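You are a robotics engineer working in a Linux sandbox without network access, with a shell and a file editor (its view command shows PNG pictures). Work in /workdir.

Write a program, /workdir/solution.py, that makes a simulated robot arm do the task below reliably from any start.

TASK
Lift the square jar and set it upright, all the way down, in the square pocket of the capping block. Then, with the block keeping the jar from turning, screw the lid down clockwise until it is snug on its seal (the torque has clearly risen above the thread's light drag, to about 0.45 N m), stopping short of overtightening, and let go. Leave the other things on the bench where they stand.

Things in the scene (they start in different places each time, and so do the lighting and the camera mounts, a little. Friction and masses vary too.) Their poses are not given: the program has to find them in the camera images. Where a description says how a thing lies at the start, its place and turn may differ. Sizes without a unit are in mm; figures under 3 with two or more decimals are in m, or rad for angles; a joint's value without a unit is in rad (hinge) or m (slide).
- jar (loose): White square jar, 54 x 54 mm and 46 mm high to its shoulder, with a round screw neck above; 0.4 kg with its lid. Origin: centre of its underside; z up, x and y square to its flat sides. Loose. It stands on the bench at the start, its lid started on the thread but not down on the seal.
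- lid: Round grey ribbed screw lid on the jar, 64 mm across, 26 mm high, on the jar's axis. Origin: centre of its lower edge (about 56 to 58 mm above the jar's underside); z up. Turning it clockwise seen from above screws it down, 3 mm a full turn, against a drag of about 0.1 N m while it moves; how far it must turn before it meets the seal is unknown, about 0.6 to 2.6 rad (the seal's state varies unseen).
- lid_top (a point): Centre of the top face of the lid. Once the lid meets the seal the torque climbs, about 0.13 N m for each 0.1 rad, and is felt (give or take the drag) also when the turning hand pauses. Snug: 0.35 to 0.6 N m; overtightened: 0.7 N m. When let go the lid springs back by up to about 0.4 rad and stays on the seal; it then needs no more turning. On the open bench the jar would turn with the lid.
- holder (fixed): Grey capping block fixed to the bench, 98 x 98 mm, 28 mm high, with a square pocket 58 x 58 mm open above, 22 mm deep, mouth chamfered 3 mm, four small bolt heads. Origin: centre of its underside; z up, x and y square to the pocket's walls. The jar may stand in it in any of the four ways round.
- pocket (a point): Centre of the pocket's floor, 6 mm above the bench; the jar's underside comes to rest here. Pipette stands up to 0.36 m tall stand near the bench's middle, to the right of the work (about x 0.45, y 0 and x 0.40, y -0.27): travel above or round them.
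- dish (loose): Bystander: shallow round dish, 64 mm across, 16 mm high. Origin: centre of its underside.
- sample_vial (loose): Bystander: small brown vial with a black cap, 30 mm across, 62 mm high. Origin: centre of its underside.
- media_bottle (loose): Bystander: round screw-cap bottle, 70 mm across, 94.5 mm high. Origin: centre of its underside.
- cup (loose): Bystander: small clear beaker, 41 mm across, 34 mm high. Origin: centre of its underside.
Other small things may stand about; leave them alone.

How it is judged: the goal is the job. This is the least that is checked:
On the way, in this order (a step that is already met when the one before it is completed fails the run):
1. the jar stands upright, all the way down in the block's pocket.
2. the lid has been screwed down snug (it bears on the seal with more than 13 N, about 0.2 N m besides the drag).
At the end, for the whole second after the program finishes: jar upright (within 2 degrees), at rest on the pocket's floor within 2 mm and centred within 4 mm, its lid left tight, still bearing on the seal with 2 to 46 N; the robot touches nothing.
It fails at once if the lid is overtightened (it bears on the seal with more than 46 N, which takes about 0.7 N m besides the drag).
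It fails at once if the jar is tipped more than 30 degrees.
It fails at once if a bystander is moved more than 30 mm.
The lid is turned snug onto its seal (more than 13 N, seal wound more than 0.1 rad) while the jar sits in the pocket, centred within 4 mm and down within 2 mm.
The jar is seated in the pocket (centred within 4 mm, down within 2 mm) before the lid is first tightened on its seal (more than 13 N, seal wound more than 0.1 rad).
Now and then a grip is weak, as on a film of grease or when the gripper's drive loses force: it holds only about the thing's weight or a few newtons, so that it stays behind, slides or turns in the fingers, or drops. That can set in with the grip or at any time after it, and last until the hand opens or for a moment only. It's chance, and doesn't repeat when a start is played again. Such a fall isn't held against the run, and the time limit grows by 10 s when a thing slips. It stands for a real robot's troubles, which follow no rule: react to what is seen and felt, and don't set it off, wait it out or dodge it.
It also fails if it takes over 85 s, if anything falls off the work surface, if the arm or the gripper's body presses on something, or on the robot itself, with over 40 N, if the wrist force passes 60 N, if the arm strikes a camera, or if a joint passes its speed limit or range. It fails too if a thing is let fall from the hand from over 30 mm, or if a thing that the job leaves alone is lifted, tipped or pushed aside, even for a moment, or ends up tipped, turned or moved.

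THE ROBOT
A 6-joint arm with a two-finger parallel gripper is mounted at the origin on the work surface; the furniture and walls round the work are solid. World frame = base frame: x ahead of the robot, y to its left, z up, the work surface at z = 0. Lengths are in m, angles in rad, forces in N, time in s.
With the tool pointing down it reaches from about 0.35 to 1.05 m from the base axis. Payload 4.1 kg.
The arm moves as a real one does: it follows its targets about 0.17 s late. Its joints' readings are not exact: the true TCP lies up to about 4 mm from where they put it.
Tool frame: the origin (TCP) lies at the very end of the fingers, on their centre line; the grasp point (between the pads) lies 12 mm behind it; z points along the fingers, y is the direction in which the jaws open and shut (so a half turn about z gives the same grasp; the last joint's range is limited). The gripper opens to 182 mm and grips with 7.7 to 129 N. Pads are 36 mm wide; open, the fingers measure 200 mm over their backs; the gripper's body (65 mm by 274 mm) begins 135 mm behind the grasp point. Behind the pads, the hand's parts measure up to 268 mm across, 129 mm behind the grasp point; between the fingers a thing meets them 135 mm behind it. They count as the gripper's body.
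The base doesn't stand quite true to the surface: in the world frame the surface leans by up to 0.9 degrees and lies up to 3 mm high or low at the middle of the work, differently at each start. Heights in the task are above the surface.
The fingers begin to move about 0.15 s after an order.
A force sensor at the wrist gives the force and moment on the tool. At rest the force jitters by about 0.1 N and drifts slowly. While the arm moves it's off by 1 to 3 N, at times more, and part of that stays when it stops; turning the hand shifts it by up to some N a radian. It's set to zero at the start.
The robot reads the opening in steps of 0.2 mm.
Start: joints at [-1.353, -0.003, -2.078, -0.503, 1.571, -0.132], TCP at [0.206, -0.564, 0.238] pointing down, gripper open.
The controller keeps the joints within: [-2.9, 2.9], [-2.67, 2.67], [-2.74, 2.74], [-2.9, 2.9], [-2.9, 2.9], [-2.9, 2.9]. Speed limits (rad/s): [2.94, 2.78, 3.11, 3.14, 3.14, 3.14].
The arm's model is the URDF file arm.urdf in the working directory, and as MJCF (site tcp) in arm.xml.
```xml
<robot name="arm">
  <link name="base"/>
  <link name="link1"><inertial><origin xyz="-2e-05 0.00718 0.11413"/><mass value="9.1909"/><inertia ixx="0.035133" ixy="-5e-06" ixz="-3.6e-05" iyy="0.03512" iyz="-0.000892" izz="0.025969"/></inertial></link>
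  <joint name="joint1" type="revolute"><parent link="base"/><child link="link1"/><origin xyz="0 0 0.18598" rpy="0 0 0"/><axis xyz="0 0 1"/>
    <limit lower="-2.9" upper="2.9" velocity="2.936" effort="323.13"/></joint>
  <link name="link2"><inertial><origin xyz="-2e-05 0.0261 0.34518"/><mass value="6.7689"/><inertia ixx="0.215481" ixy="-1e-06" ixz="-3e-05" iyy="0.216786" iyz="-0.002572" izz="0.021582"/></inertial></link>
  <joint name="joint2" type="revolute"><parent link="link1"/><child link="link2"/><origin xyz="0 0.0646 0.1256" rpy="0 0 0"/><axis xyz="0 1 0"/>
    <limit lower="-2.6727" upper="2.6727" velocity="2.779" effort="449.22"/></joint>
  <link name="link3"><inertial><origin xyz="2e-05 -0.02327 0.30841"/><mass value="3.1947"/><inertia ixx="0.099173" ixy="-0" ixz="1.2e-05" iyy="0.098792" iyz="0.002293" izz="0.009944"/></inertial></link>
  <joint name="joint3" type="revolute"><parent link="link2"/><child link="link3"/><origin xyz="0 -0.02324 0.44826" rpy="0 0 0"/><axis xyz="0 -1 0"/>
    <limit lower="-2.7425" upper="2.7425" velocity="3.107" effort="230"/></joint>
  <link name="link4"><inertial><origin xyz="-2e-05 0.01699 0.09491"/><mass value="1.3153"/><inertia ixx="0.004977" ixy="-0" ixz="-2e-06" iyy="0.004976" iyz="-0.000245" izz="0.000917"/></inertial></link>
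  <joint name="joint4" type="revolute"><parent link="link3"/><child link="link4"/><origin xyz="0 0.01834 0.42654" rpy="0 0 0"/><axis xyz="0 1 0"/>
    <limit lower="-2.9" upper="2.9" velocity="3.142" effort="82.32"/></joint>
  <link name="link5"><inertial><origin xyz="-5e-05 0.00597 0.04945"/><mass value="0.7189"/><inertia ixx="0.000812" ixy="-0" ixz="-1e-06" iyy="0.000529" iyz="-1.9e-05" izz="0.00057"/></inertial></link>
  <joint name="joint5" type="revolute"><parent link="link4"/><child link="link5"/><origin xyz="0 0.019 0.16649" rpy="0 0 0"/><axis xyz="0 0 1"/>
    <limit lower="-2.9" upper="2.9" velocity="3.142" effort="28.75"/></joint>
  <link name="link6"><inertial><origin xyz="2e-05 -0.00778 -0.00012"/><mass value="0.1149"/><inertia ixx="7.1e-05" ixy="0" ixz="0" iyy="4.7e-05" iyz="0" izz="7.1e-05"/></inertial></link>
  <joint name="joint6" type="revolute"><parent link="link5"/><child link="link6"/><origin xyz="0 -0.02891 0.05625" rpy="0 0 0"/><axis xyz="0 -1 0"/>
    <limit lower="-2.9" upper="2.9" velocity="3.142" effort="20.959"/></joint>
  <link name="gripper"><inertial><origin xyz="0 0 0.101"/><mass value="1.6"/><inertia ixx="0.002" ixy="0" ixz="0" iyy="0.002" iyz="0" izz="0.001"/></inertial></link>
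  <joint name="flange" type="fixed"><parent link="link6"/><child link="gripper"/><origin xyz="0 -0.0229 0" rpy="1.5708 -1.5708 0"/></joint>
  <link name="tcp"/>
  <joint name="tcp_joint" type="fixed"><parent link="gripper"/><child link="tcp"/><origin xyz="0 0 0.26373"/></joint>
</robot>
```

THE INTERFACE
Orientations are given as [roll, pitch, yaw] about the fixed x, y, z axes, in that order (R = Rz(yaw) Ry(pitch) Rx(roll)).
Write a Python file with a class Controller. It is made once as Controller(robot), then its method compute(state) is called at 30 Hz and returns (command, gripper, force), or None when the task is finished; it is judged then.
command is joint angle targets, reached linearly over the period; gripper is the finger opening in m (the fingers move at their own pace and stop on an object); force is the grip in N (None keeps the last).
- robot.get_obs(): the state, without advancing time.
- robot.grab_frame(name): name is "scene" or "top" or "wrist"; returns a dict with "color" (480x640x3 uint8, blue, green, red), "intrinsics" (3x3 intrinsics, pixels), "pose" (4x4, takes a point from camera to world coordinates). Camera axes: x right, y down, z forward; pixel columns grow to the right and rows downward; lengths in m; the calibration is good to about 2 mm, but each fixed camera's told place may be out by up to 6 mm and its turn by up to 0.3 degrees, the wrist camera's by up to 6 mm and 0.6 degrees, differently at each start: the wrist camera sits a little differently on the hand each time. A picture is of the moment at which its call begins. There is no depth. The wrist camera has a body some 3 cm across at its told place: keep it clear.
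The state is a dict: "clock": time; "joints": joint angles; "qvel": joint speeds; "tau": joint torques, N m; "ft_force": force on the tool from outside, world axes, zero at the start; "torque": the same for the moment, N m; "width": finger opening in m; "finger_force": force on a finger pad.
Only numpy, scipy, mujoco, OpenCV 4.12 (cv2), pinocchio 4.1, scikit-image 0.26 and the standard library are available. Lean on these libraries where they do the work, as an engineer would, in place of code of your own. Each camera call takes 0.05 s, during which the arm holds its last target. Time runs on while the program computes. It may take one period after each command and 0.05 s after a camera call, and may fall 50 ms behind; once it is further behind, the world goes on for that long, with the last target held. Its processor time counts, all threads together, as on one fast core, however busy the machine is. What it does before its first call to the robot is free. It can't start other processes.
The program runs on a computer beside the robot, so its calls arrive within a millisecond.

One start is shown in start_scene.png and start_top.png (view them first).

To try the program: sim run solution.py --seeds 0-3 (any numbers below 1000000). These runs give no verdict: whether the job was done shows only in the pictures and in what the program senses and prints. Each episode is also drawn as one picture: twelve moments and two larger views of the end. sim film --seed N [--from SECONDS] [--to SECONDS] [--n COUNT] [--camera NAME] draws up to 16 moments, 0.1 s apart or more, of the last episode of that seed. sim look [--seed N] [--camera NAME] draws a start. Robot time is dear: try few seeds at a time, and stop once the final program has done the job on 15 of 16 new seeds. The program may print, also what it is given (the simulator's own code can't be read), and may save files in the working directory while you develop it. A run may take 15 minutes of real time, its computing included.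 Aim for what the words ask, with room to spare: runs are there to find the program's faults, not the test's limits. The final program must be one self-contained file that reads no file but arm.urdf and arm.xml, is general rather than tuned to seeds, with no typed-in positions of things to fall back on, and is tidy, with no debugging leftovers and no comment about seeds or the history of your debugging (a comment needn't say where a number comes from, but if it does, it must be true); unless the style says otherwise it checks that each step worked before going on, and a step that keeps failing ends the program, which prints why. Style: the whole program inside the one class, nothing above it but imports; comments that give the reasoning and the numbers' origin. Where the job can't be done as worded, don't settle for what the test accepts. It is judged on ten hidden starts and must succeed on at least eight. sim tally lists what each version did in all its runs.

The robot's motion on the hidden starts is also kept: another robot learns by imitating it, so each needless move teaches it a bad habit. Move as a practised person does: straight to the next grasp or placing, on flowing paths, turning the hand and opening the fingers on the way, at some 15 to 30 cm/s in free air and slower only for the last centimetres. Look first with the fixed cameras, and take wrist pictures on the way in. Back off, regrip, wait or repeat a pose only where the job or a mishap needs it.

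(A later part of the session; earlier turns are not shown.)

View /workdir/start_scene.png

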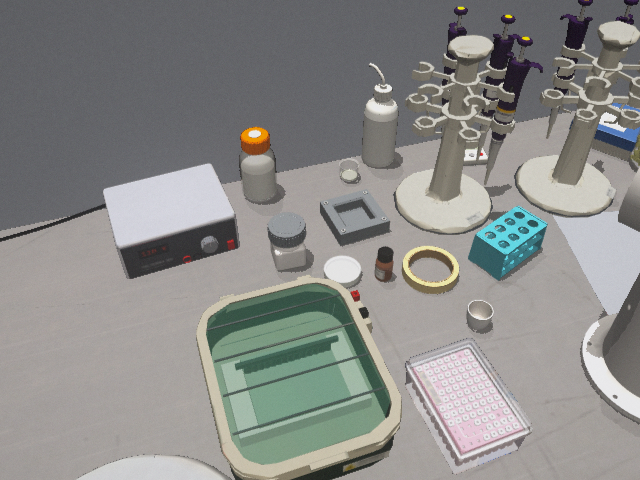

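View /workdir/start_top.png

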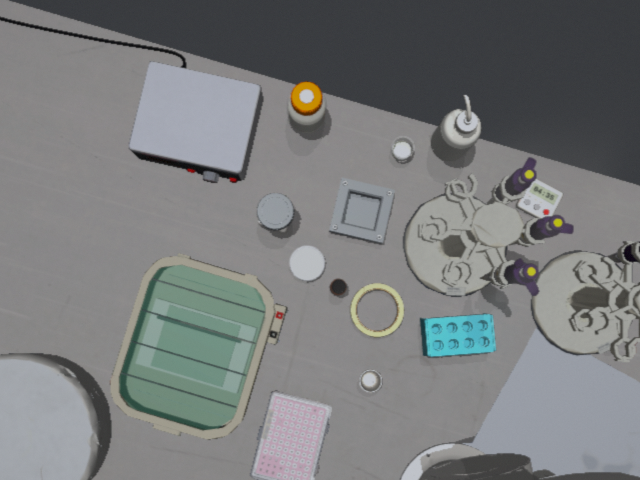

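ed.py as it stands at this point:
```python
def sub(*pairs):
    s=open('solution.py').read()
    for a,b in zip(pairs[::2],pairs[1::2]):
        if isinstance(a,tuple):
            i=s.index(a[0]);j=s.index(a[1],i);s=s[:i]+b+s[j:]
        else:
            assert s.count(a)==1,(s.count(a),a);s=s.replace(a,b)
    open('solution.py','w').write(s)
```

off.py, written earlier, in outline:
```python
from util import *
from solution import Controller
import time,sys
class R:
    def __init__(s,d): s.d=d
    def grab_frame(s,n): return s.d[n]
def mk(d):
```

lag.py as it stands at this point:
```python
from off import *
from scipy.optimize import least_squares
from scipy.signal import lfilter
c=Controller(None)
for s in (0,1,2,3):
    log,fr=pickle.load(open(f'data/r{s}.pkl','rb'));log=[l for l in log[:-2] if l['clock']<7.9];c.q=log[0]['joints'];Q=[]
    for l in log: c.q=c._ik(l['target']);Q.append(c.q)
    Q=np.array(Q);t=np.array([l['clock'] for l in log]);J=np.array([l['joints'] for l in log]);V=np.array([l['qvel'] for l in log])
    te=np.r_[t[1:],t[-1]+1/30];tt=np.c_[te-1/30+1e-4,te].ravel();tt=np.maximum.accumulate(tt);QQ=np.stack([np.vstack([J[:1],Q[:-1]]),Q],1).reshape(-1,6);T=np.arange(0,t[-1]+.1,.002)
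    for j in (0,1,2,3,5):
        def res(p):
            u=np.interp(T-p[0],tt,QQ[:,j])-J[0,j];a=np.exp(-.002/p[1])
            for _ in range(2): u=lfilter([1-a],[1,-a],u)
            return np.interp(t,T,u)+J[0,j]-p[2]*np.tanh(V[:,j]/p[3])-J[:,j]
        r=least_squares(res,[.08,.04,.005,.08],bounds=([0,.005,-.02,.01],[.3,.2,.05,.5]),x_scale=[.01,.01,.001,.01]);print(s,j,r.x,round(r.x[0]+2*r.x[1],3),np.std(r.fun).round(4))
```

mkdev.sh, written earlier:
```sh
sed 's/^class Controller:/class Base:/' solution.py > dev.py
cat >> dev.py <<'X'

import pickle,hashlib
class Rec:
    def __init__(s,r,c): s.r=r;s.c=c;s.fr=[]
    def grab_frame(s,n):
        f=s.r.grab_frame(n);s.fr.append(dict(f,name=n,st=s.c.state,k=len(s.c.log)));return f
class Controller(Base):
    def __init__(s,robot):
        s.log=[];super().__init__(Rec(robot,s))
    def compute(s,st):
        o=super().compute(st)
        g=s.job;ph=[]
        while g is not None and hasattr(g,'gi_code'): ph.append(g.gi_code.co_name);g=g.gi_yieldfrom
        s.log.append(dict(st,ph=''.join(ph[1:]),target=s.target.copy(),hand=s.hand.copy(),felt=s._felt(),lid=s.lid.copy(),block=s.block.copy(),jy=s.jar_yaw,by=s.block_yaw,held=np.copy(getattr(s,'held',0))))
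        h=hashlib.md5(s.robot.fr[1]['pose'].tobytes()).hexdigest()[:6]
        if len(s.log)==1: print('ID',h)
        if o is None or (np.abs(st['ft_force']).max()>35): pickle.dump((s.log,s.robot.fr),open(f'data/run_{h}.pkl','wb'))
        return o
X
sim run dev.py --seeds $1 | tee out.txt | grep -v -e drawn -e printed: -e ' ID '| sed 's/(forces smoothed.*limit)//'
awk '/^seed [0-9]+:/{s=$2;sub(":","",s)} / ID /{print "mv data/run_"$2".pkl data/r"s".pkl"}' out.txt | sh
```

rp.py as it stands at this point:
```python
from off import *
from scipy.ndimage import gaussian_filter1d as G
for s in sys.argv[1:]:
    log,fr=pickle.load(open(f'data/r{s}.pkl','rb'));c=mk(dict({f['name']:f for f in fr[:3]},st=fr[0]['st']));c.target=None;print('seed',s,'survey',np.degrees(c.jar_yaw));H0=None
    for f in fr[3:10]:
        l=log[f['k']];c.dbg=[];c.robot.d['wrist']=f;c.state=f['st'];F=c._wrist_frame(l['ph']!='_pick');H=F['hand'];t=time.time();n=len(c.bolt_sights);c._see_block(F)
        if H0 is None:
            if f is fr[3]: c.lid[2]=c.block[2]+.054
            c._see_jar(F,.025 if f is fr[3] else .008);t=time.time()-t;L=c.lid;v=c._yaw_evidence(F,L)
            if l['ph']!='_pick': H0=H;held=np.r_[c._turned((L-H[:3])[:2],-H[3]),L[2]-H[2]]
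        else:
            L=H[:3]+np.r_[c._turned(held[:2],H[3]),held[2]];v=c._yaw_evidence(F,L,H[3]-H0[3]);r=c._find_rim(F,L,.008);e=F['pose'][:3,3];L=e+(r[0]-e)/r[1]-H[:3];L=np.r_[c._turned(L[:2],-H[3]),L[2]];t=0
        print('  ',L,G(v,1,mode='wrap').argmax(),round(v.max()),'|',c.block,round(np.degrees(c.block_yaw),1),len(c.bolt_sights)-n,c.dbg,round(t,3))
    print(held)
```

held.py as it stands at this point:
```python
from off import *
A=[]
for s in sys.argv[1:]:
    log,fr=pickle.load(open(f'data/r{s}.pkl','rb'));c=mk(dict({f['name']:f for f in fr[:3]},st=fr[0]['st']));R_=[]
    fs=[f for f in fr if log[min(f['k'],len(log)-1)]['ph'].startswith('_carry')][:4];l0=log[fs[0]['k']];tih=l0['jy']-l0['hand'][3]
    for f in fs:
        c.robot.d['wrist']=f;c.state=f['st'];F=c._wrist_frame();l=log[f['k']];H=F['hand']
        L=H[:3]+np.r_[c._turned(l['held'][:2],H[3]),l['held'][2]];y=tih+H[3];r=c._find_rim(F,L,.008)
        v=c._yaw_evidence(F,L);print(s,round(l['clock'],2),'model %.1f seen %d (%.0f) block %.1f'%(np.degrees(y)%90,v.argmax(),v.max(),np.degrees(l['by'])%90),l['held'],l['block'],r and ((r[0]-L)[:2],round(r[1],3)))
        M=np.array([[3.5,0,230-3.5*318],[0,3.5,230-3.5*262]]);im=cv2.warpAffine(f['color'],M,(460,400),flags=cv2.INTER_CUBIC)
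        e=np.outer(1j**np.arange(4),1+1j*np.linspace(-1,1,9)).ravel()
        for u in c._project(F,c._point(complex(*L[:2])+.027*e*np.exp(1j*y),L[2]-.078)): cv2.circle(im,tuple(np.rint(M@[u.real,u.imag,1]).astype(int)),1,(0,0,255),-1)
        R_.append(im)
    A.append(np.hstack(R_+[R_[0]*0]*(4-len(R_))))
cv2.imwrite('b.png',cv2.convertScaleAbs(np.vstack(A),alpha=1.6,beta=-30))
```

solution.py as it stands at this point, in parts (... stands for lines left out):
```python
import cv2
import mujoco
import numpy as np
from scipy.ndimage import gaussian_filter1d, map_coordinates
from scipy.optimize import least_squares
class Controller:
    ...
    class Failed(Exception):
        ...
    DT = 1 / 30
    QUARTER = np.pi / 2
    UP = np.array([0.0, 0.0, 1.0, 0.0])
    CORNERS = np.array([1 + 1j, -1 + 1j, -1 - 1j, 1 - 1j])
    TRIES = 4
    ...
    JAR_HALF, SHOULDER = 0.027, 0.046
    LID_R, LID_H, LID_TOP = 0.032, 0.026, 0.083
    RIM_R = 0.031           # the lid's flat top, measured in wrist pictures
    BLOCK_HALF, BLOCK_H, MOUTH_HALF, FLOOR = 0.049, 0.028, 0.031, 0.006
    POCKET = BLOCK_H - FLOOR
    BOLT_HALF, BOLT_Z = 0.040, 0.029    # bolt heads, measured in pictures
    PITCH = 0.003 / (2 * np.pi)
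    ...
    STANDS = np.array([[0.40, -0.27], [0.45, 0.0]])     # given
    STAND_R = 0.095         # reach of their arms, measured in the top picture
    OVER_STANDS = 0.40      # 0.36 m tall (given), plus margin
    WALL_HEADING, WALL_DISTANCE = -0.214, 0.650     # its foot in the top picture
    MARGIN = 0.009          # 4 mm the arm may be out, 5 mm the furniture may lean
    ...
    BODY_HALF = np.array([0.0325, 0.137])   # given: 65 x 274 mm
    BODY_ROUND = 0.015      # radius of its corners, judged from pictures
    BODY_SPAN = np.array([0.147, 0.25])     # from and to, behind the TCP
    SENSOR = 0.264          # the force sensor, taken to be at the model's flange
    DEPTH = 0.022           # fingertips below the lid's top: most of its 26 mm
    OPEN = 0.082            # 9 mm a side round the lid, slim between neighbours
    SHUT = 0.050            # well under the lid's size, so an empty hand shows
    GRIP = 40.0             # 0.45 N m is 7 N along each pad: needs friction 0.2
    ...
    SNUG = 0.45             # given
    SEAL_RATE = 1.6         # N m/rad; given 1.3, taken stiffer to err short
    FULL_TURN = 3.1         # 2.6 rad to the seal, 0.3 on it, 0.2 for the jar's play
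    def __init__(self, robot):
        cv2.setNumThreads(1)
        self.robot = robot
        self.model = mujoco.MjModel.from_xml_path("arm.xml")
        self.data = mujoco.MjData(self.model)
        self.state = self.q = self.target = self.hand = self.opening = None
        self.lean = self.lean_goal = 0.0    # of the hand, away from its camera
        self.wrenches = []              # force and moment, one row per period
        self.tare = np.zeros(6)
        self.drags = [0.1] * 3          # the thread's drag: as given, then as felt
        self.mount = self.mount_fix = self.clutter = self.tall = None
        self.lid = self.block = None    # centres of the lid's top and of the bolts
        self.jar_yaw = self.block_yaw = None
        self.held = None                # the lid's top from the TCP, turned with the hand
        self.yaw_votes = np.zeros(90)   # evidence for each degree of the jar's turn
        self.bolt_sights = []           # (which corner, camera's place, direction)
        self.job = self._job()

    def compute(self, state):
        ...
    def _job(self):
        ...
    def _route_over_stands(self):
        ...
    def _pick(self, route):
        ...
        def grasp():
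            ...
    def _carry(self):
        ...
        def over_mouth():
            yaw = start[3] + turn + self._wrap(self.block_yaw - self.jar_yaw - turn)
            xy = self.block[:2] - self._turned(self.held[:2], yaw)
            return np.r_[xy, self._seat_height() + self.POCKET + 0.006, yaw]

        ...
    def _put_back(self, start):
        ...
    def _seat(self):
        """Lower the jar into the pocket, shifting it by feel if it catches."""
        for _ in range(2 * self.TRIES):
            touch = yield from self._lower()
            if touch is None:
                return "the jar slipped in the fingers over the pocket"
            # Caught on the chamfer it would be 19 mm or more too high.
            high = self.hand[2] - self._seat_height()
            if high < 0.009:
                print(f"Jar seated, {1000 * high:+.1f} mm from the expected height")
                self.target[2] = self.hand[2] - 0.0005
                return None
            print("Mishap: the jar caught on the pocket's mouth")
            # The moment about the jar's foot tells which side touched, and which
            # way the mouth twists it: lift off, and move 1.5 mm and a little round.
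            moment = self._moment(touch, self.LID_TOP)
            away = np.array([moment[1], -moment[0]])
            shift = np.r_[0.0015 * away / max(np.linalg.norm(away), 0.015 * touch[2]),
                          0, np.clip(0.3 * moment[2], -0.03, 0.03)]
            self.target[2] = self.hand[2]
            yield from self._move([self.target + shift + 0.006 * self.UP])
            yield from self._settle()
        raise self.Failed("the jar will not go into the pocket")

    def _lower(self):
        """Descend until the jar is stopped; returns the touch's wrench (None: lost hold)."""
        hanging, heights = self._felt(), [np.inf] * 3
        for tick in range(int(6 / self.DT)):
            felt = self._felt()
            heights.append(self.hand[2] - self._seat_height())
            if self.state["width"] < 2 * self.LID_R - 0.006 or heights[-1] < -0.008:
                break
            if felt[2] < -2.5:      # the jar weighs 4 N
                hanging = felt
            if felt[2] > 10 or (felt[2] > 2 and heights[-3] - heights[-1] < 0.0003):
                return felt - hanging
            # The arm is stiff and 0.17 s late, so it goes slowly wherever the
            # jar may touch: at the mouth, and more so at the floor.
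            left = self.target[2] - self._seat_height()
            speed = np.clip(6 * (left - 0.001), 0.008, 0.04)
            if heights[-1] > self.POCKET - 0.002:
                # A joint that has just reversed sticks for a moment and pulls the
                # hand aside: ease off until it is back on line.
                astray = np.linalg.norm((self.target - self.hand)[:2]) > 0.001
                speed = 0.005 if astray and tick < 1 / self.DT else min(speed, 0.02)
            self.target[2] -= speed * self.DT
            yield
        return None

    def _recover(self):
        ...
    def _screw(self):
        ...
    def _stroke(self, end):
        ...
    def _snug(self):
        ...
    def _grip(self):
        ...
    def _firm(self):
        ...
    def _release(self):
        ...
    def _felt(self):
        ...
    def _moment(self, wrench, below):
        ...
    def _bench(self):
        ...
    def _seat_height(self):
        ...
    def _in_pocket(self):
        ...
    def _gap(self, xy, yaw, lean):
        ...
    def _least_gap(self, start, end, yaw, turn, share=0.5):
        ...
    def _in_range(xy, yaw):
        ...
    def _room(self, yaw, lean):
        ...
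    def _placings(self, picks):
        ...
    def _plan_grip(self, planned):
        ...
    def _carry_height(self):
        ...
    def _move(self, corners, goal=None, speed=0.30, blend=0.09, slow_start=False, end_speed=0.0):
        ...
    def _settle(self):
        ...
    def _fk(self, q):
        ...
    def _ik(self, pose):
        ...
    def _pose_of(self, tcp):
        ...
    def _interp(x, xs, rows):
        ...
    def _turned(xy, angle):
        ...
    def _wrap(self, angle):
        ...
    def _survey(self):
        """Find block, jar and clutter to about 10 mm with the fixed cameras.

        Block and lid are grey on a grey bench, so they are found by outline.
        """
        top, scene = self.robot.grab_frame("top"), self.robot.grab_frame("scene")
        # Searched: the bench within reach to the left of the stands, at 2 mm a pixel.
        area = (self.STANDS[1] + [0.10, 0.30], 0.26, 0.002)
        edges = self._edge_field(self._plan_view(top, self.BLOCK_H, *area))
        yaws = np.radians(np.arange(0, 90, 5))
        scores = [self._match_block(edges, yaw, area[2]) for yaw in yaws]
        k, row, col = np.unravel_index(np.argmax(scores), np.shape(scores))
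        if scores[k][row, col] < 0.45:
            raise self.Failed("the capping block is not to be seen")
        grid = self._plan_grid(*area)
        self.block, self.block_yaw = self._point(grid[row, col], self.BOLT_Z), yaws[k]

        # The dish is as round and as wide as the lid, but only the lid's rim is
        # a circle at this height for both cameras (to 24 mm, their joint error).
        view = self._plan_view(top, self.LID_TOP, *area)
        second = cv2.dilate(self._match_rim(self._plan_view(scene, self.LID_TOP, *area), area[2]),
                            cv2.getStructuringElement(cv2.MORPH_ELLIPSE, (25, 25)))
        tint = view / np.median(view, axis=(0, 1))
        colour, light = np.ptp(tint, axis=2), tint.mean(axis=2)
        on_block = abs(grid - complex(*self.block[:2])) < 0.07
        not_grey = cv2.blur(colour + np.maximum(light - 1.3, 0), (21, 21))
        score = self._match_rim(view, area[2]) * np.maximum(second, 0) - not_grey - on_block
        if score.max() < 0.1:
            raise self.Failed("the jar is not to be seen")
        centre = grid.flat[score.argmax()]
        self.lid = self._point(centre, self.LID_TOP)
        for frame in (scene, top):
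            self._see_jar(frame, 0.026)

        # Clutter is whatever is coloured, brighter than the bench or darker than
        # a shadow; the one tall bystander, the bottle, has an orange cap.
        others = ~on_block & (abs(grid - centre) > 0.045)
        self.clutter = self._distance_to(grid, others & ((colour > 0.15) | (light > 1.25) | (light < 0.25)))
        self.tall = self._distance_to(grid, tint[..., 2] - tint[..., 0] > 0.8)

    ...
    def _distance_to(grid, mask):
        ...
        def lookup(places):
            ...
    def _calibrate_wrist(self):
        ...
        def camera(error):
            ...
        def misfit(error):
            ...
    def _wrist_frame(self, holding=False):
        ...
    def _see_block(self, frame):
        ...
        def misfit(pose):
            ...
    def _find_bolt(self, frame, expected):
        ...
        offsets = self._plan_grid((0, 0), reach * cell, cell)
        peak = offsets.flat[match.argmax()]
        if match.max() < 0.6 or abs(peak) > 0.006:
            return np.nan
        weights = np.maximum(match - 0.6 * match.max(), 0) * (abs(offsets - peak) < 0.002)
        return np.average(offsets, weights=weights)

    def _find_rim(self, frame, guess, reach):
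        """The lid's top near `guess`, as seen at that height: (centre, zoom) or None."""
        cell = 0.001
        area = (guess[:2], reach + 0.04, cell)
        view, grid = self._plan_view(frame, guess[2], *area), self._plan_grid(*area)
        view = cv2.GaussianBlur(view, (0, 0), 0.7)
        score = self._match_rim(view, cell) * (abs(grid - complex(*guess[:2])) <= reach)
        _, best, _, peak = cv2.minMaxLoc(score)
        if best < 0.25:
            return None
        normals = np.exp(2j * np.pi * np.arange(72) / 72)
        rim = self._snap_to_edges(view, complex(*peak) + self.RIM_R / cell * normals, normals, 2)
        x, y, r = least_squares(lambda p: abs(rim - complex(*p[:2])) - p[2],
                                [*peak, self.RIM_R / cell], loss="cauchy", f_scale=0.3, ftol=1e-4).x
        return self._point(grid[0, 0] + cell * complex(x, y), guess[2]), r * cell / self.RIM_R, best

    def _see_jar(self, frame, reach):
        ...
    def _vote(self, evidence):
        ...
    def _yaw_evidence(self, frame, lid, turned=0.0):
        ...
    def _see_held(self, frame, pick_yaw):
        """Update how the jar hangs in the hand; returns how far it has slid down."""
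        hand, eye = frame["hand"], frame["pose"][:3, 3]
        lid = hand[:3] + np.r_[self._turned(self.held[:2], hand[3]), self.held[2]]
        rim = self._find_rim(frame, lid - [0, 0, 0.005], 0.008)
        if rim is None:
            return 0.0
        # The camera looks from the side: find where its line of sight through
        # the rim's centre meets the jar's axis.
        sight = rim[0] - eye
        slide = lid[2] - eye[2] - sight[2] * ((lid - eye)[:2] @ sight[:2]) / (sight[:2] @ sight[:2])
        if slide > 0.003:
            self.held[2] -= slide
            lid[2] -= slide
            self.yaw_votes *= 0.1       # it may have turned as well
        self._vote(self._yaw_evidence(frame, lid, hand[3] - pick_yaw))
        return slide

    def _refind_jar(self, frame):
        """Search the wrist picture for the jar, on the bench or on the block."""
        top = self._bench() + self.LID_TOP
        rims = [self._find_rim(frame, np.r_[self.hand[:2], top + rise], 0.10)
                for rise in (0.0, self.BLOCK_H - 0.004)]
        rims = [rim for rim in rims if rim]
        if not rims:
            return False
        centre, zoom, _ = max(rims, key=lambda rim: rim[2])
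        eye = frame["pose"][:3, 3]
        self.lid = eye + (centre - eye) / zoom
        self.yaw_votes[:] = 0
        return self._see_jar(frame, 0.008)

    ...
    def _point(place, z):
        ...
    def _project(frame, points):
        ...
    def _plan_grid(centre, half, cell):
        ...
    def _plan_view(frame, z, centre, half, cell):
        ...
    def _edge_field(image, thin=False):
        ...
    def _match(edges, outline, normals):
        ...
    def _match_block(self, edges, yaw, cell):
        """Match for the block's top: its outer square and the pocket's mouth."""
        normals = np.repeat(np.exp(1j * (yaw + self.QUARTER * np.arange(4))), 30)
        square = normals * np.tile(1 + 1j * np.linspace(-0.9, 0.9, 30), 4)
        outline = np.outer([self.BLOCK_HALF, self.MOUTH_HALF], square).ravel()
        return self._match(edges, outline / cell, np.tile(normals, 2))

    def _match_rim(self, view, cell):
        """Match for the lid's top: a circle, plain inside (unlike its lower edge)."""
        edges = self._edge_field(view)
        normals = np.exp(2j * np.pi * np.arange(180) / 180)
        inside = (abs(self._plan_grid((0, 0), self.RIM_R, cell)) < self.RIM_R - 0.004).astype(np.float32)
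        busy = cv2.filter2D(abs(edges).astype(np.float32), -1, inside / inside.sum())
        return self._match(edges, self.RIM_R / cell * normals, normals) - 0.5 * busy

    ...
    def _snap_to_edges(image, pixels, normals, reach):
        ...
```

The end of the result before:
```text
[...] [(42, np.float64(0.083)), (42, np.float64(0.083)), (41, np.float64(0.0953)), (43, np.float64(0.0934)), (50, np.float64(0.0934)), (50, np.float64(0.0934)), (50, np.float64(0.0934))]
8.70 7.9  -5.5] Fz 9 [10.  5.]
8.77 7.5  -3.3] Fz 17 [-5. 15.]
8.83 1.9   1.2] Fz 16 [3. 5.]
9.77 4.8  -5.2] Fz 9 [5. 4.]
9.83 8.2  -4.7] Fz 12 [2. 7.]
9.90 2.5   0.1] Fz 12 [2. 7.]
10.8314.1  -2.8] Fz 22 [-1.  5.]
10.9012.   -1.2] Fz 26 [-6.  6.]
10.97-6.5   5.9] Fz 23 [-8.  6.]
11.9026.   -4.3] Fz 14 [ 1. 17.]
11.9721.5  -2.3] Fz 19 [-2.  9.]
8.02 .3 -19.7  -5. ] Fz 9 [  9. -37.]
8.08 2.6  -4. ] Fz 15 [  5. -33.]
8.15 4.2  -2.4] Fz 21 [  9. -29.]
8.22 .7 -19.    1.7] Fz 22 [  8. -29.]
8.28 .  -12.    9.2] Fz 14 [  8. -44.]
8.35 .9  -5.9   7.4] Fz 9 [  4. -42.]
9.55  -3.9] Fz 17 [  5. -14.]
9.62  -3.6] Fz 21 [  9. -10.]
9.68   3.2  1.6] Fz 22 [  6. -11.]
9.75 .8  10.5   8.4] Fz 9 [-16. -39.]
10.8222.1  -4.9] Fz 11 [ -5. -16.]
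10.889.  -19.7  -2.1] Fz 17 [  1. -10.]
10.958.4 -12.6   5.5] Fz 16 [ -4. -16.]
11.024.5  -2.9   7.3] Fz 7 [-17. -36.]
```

```bash
cd /workdir; python3 - <<'E'
from ed import sub
sub(("    def _find_rim(","    def _vote"),'''    def _find_lid(self, frame, guess, reach):
        """Look for the lid's top near `guess`, at that height: (its centre, the match)."""
        cell = 0.001
        area = (guess[:2], reach + 0.045, cell)
        grid = self._plan_grid(*area)
        view = cv2.GaussianBlur(self._plan_view(frame, guess[2], *area), (0, 0), 0.8)
        edges = self._edge_field(view, thin=True)
        score = self._match_rim(edges, cell)
        # In the hand's shadow the top's near edge is faint, but the lid's lower
        # edge stands out against the white jar, so its visible arc counts too.
        to_eye = frame["pose"][:3, 3] - guess
        normals = np.exp(2j * np.pi * np.arange(180) / 180)
        lower = ((to_eye[2] * self.LID_R * normals + self.LID_H * complex(*to_eye[:2]))
                 / (to_eye[2] + self.LID_H))
        shown = abs(lower) > self.RIM_R + 0.003
        if shown.any():
            score += shown.mean() * self._match(edges, lower[shown] / cell, normals[shown])
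        score = cv2.GaussianBlur(score, (0, 0), 0.6)
        score[abs(grid - complex(*guess[:2])) > reach] = -1
        weights = np.maximum(score - score.max() + 0.1, 0) * (abs(grid - grid.flat[score.argmax()]) < 0.003)
        return self._point(np.average(grid, weights=weights), guess[2]), score.max()

    def _see_jar(self, frame, reach):
        """Update the standing jar's place and turn; True if its lid was seen."""
        lid, match = self._find_lid(frame, self.lid, reach)
        if match < self.LID_MATCH:
            return False
        self.lid = lid
        self._vote(self._yaw_evidence(frame, lid))
        return True

''',
"    TRIES = 4\n","    TRIES = 4\n    LID_MATCH = 0.2\n",
"def _match_rim(self, view, cell)","def _match_rim(self, edges, cell)",
"        edges = self._edge_field(view)\n","",
"cv2.dilate(self._match_rim(self._plan_view(scene, self.LID_TOP, *area), area[2]),","cv2.dilate(self._match_rim(self._edge_field(side_view), area[2]),",
"        second = cv2.dil","        side_view = self._plan_view(scene, self.LID_TOP, *area)\n        second = cv2.dil",
"score = self._match_rim(view, area[2]) * np.maximum(second, 0) - not_grey - on_block","score = self._match_rim(self._edge_field(view), area[2]) * np.maximum(second, 0)\n        score -= not_grey + on_block",
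'''        rim = self._find_rim(frame, lid - [0, 0, 0.005], 0.008)
        if rim is None:
''','''        centre, match = self._find_lid(frame, lid - [0, 0, 0.003], 0.010)
        if match < self.LID_MATCH:
''',"sight = rim[0] - eye","sight = centre - eye",
("        rims = [self._find_rim","        self.yaw_votes[:] = 0"),'''        lid, match = max((self._find_lid(frame, np.r_[self.hand[:2], top + rise], 0.09)
                          for rise in (0.0, self.BLOCK_H)), key=lambda found: found[1])
        if match < self.LID_MATCH + 0.1:    # a wide search finds more look-alikes
            return False
        if lid[2] == top and np.linalg.norm((lid - self.block)[:2]) < self.BLOCK_HALF:
            lid[2] += self.FLOOR
        self.lid = lid
''')
E
cat > rp.py <<'E'
from off import *
from scipy.ndimage import gaussian_filter1d as G
for s in sys.argv[1:]:
    log,fr=pickle.load(open(f'data/r{s}.pkl','rb'));c=mk(dict({f['name']:f for f in fr[:3]},st=fr[0]['st']));c.target=None;print('seed',s,'survey',np.degrees(c.jar_yaw));H0=None
    for f in fr[3:10]:
        l=log[f['k']];c.robot.d['wrist']=f;c.state=f['st'];F=c._wrist_frame(l['ph']!='_pick');H=F['hand'];n=len(c.bolt_sights);c._see_block(F)
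        if H0 is None:
            if l['ph']=='_pick': c.lid[2]=c.block[2]+.054
            c._see_jar(F,.025 if f is fr[3] else .008);W=L=c.lid;v=c._yaw_evidence(F,L)
            if l['ph']!='_pick': H0=H;L=held=np.r_[c._turned((L-H[:3])[:2],-H[3]),L[2]-H[2]]
        else:
            W=H[:3]+np.r_[c._turned(held[:2],H[3]),held[2]];v=c._yaw_evidence(F,W,H[3]-H0[3]);L=c._find_lid(F,W,.008)[0]-H[:3];L=np.r_[c._turned(L[:2],-H[3]),L[2]]
        sc=[c._find_lid(F,W+[0,0,z],.012)[1] for z in (-.022,-.008,-.004,0,.004,.008,.028)]
        print('  ',L,G(v,1,mode='wrap').argmax(),round(v.max()),'|',c.block,round(np.degrees(c.block_yaw),1),len(c.bolt_sights)-n,np.round(sc,2))
E
python3 rp.py 0 1 2 3
cat > lag.py <<'E'
from off import *
from scipy.signal import lfilter
import mujoco
c=Controller(None)
for s in (1,2,3):
    log,fr=pickle.load(open(f'data/r{s}.pkl','rb'));log=[l for l in log[:-2] if l['clock']<5.3];c.q=log[0]['joints'];Q=[];B=[]
    for l in log:
        c.q=c._ik(l['target']);Q.append(c.q);c.data.qpos[:]=l['joints'];c.data.qvel[:]=l['qvel'];mujoco.mj_forward(c.model,c.data);B.append(l['tau']-c.data.qfrc_bias)
    Q=np.array(Q);B=np.array(B);t=np.array([l['clock'] for l in log]);J=np.array([l['joints'] for l in log]);V=np.array([l['qvel'] for l in log])
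    te=np.r_[t[1:],t[-1]+1/30];tt=np.maximum.accumulate(np.c_[te-1/30+1e-4,te].ravel());QQ=np.stack([np.vstack([J[:1],Q[:-1]]),Q],1).reshape(-1,6);T=np.arange(0,t[-1]+.1,.002)
    for j in (0,1,2,3):
      best=[]
      for d in np.arange(.02,.036,.001):
        u=np.interp(T-d,tt,QQ[:,j])-J[0,j];a=np.exp(-.002/.0656)
        for _ in range(2): u=lfilter([1-a],[1,-a],u)
        e=np.interp(t,T,u)+J[0,j]-J[:,j];v=np.interp(t,T,np.gradient(u,.002));A=np.c_[e,np.cumsum(e*np.gradient(t)),v-V[:,j],v,np.ones(len(t)),t]
        p=np.linalg.lstsq(A,B[:,j])[0];best.append((np.std(A@p-B[:,j]).round(2),round(d,3),p.round().tolist(),abs(e).max().round(4)))
      print(s,j,*min(best),'fric',np.median(abs(B[:,j])).round(1))
E
python3 lag.py
```

```text
seed 0 survey 3.0000000000000004
   [0.4632 0.421  0.0853] 3 34 | [0.5958 0.1976 0.0313] 69.9 4 [0.62 0.68 0.7  0.71 0.7  0.69 0.48]
   [0.4617 0.4193 0.0869] 6 19 | [0.5939 0.1978 0.0329] 69.9 4 [0.46 0.55 0.58 0.61 0.62 0.6  0.46]
   [0.4604 0.4186 0.0854] 1 30 | [0.5925 0.1977 0.0314] 69.9 4 [0.39 0.5  0.58 0.61 0.56 0.51 0.4 ]
   [-0.005  -0.0003  0.0113] 4 46 | [0.5927 0.1972 0.0319] 70.0 2 [0.31 0.5  0.63 0.68 0.52 0.55 0.28]
   [-0.0053  0.      0.0113] 3 52 | [0.5925 0.1974 0.0322] 70.0 3 [0.33 0.44 0.59 0.64 0.55 0.5  0.27]
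   [-0.005  -0.0002  0.0113] 3 50 | [0.5959 0.1983 0.0318] 70.2 3 [0.32 0.46 0.6  0.69 0.55 0.48 0.23]
   [-0.005  -0.0002  0.0113] 3 53 | [0.5959 0.1983 0.0318] 70.2 0 [0.33 0.44 0.6  0.67 0.53 0.46 0.21]
seed 1 survey 49.0
   [0.5423 0.1515 0.0851] 11 4 | [0.4686 0.277  0.0311] 17.4 4 [0.35 0.45 0.45 0.44 0.43 0.44 0.32]
   [0.5425 0.1521 0.0873] 48 11 | [0.4691 0.2767 0.0333] 17.5 3 [0.29 0.44 0.46 0.47 0.42 0.38 0.33]
   [0.5431 0.1523 0.0875] 48 19 | [0.4693 0.2762 0.0335] 17.5 2 [0.37 0.57 0.59 0.55 0.46 0.48 0.27]
   [ 0.0013 -0.0001  0.0239] 51 36 | [0.4688 0.2763 0.0323] 17.5 1 [0.41 0.65 0.65 0.53 0.54 0.52 0.34]
   [ 0.0018 -0.      0.0239] 53 30 | [0.469  0.2762 0.0326] 17.5 3 [0.49 0.68 0.65 0.54 0.56 0.51 0.32]
   [0.0008 0.     0.0239] 49 37 | [0.4675 0.2769 0.0318] 17.6 2 [0.4  0.69 0.66 0.49 0.52 0.48 0.25]
   [ 0.0011 -0.      0.0239] 49 47 | [0.467  0.2768 0.0311] 17.7 2 [0.35 0.62 0.62 0.48 0.51 0.49 0.24]
seed 2 survey 14.999999999999998
   [0.5443 0.3026 0.0842] 13 13 | [0.5044 0.1749 0.0302] 73.2 4 [0.48 0.54 0.55 0.56 0.54 0.52 0.42]
   [0.5427 0.3034 0.0839] 13 9 | [0.5032 0.1755 0.0299] 73.3 3 [0.43 0.52 0.56 0.58 0.56 0.56 0.39]
   [0.5411 0.3031 0.0836] 11 13 | [0.5018 0.1757 0.0296] 73.2 2 [0.43 0.61 0.66 0.68 0.58 0.49 0.28]
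   [-0.0003  0.0001  0.0228] 16 29 | [0.5012 0.1754 0.0303] 73.1 2 [0.32 0.45 0.58 0.59 0.46 0.37 0.24]
   [-0.0003  0.      0.0228] 17 33 | [0.5012 0.1751 0.0306] 73.2 2 [0.32 0.46 0.57 0.58 0.47 0.38 0.25]
   [-0.      0.0002  0.0228] 15 38 | [0.5018 0.1737 0.0304] 73.3 2 [0.36 0.44 0.54 0.53 0.42 0.33 0.23]
   [-0.      0.0002  0.0228] 17 49 | [0.5025 0.1732 0.0299] 73.2 1 [0.42 0.56 0.62 0.57 0.45 0.46 0.28]
seed 3 survey 43.0
   [0.5652 0.1851 0.083 ] 42 6 | [0.504 0.308 0.029] 5.0 0 [0.24 0.26 0.27 0.27 0.28 0.29 0.21]
   [0.5644 0.1845 0.083 ] 43 14 | [0.5   0.306 0.029] 5.0 0 [0.25 0.31 0.32 0.3  0.28 0.31 0.21]
   [0.564  0.1846 0.086 ] 42 30 | [0.5023 0.3059 0.032 ] 3.1 3 [0.36 0.47 0.49 0.46 0.42 0.45 0.29]
   [-0.0054  0.      0.0125] 41 57 | [0.5028 0.3047 0.0333] 3.0 2 [0.35 0.61 0.63 0.54 0.46 0.47 0.24]
   [-0.0053 -0.0002  0.0125] 42 64 | [0.5028 0.3044 0.0333] 3.0 3 [0.36 0.58 0.6  0.49 0.44 0.44 0.22]
   [-0.0052  0.0002  0.0125] 41 53 | [0.5022 0.3052 0.033 ] 3.0 1 [0.36 0.65 0.62 0.54 0.49 0.51 0.24]
   [-0.0052  0.0002  0.0125] 41 53 | [0.5009 0.3058 0.032 ] 3.0 1 [0.33 0.65 0.63 0.52 0.49 0.52 0.21]
1 0 2.01 0.032 [5014.0, -8639.0, 104.0, 41.0, -5.0, 37.0] 0.0054 fric 41.9
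1 1 7.35 0.02 [3866.0, 277.0, 367.0, 0.0, -28.0, 3.0] 0.0162 fric 31.3
1 2 3.24 0.02 [3165.0, 733.0, 195.0, -19.0, 0.0, 2.0] 0.0151 fric 19.0
1 3 1.39 0.02 [945.0, 89.0, 15.0, -5.0, 4.0, -0.0] 0.015 fric 6.3
2 0 1.23 0.02 [6954.0, -707.0, 245.0, -59.0, -1.0, 7.0] 0.0119 fric 42.7
2 1 1.97 0.02 [6051.0, 86.0, 433.0, -6.0, -16.0, -7.0] 0.0172 fric 30.6
2 2 1.03 0.02 [3109.0, 337.0, 188.0, -8.0, 1.0, 2.0] 0.0116 fric 19.6
2 3 0.44 0.02 [1253.0, -27.0, 26.0, -4.0, 1.0, 1.0] 0.0139 fric 6.2
3 0 1.88 0.032 [5159.0, -8956.0, 154.0, 42.0, -8.0, 39.0] 0.0054 fric 41.2
3 1 8.43 0.02 [3182.0, 272.0, 405.0, 5.0, -32.0, 6.0] 0.0168 fric 30.4
3 2 5.72 0.02 [2628.0, 1205.0, 204.0, -4.0, 8.0, 4.0] 0.0171 fric 19.1
3 3 1.52 0.02 [857.0, 142.0, 28.0, -5.0, 4.0, -1.0] 0.0148 fric 6.3
```

```bash
cd /workdir; python3 - <<'E'
from ed import sub
sub("self.jar_yaw = self.block_yaw = None","self.jar_yaw = self.block_yaw = 0.0",
("            speed = np.clip(6 * (left","            self.target[2] -= speed"),'''            speed = np.clip(6 * (left - 0.002), 0.009, 0.04)
            if heights[-1] > self.POCKET - 0.002:
                speed = 0.02
            # A joint that has just reversed sticks for up to a second and pulls
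            # the hand some 3 mm aside: enter the mouth only when on line.
            error = self.target - self.hand
            if (left > self.POCKET + 0.002 and tick < 1.5 / self.DT
                    and np.linalg.norm(error[:2]) + self.JAR_HALF * abs(error[3]) > 0.001):
                speed = min(speed, 3 * (left - self.POCKET - 0.002))
''',
'''            yield from self._move([self.target + shift + 0.006 * self.UP])
            yield from self._settle()
''','''            yield from self._move([self.target + shift + 0.018 * self.UP])
''',"self.POCKET + 0.006, yaw]","self.POCKET + 0.007, yaw]","if slide > 0.003:","if slide > 0.004:",
"            self.yaw_votes *= 0.1 ","            self.yaw_votes *= 0.3 ")
E
sed -i 's/c._find_rim(F,L,.008)/c._find_lid(F,L,.008)/' held.py; bash mkdev.sh 0,3,4,5
```

```text
seed 0: ran (18.97 s, 0.13 s of it while the program computed)
  peaks : {'wrist_N': 28.62, 'joint_speed': 0.6}
    Mishap: the jar caught on the pocket's mouth
    Jar seated, -1.4 mm from the expected height
    Lid snug at 0.48 N m after 2.11 rad
seed 3: ran (16.38 s, 0.12 s of it while the program computed)
  peaks : {'wrist_N': 39.53, 'joint_speed': 0.35}
    Mishap: the jar caught on the pocket's mouth
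    Jar seated, +0.3 mm from the expected height
    Lid snug at 0.47 N m after 2.16 rad
seed 4: ran (18.84 s, 0.14 s of it while the program computed)
  peaks : {'wrist_N': 14.02, 'joint_speed': 0.59}
    Jar seated, +2.5 mm from the expected height
    Lid snug at 0.47 N m after 2.62 rad
seed 5: ran (19.17 s, 0.14 s of it while the program computed)
  peaks : {'wrist_N': 25.75, 'joint_speed': 0.35}
    Mishap: the jar caught on the pocket's mouth
    Mishap: the jar caught on the pocket's mouth
    Mishap: the jar caught on the pocket's mouth
    Jar seated, +5.4 mm from the expected height
    Lid snug at 0.49 N m after 1.80 rad
4 run
```

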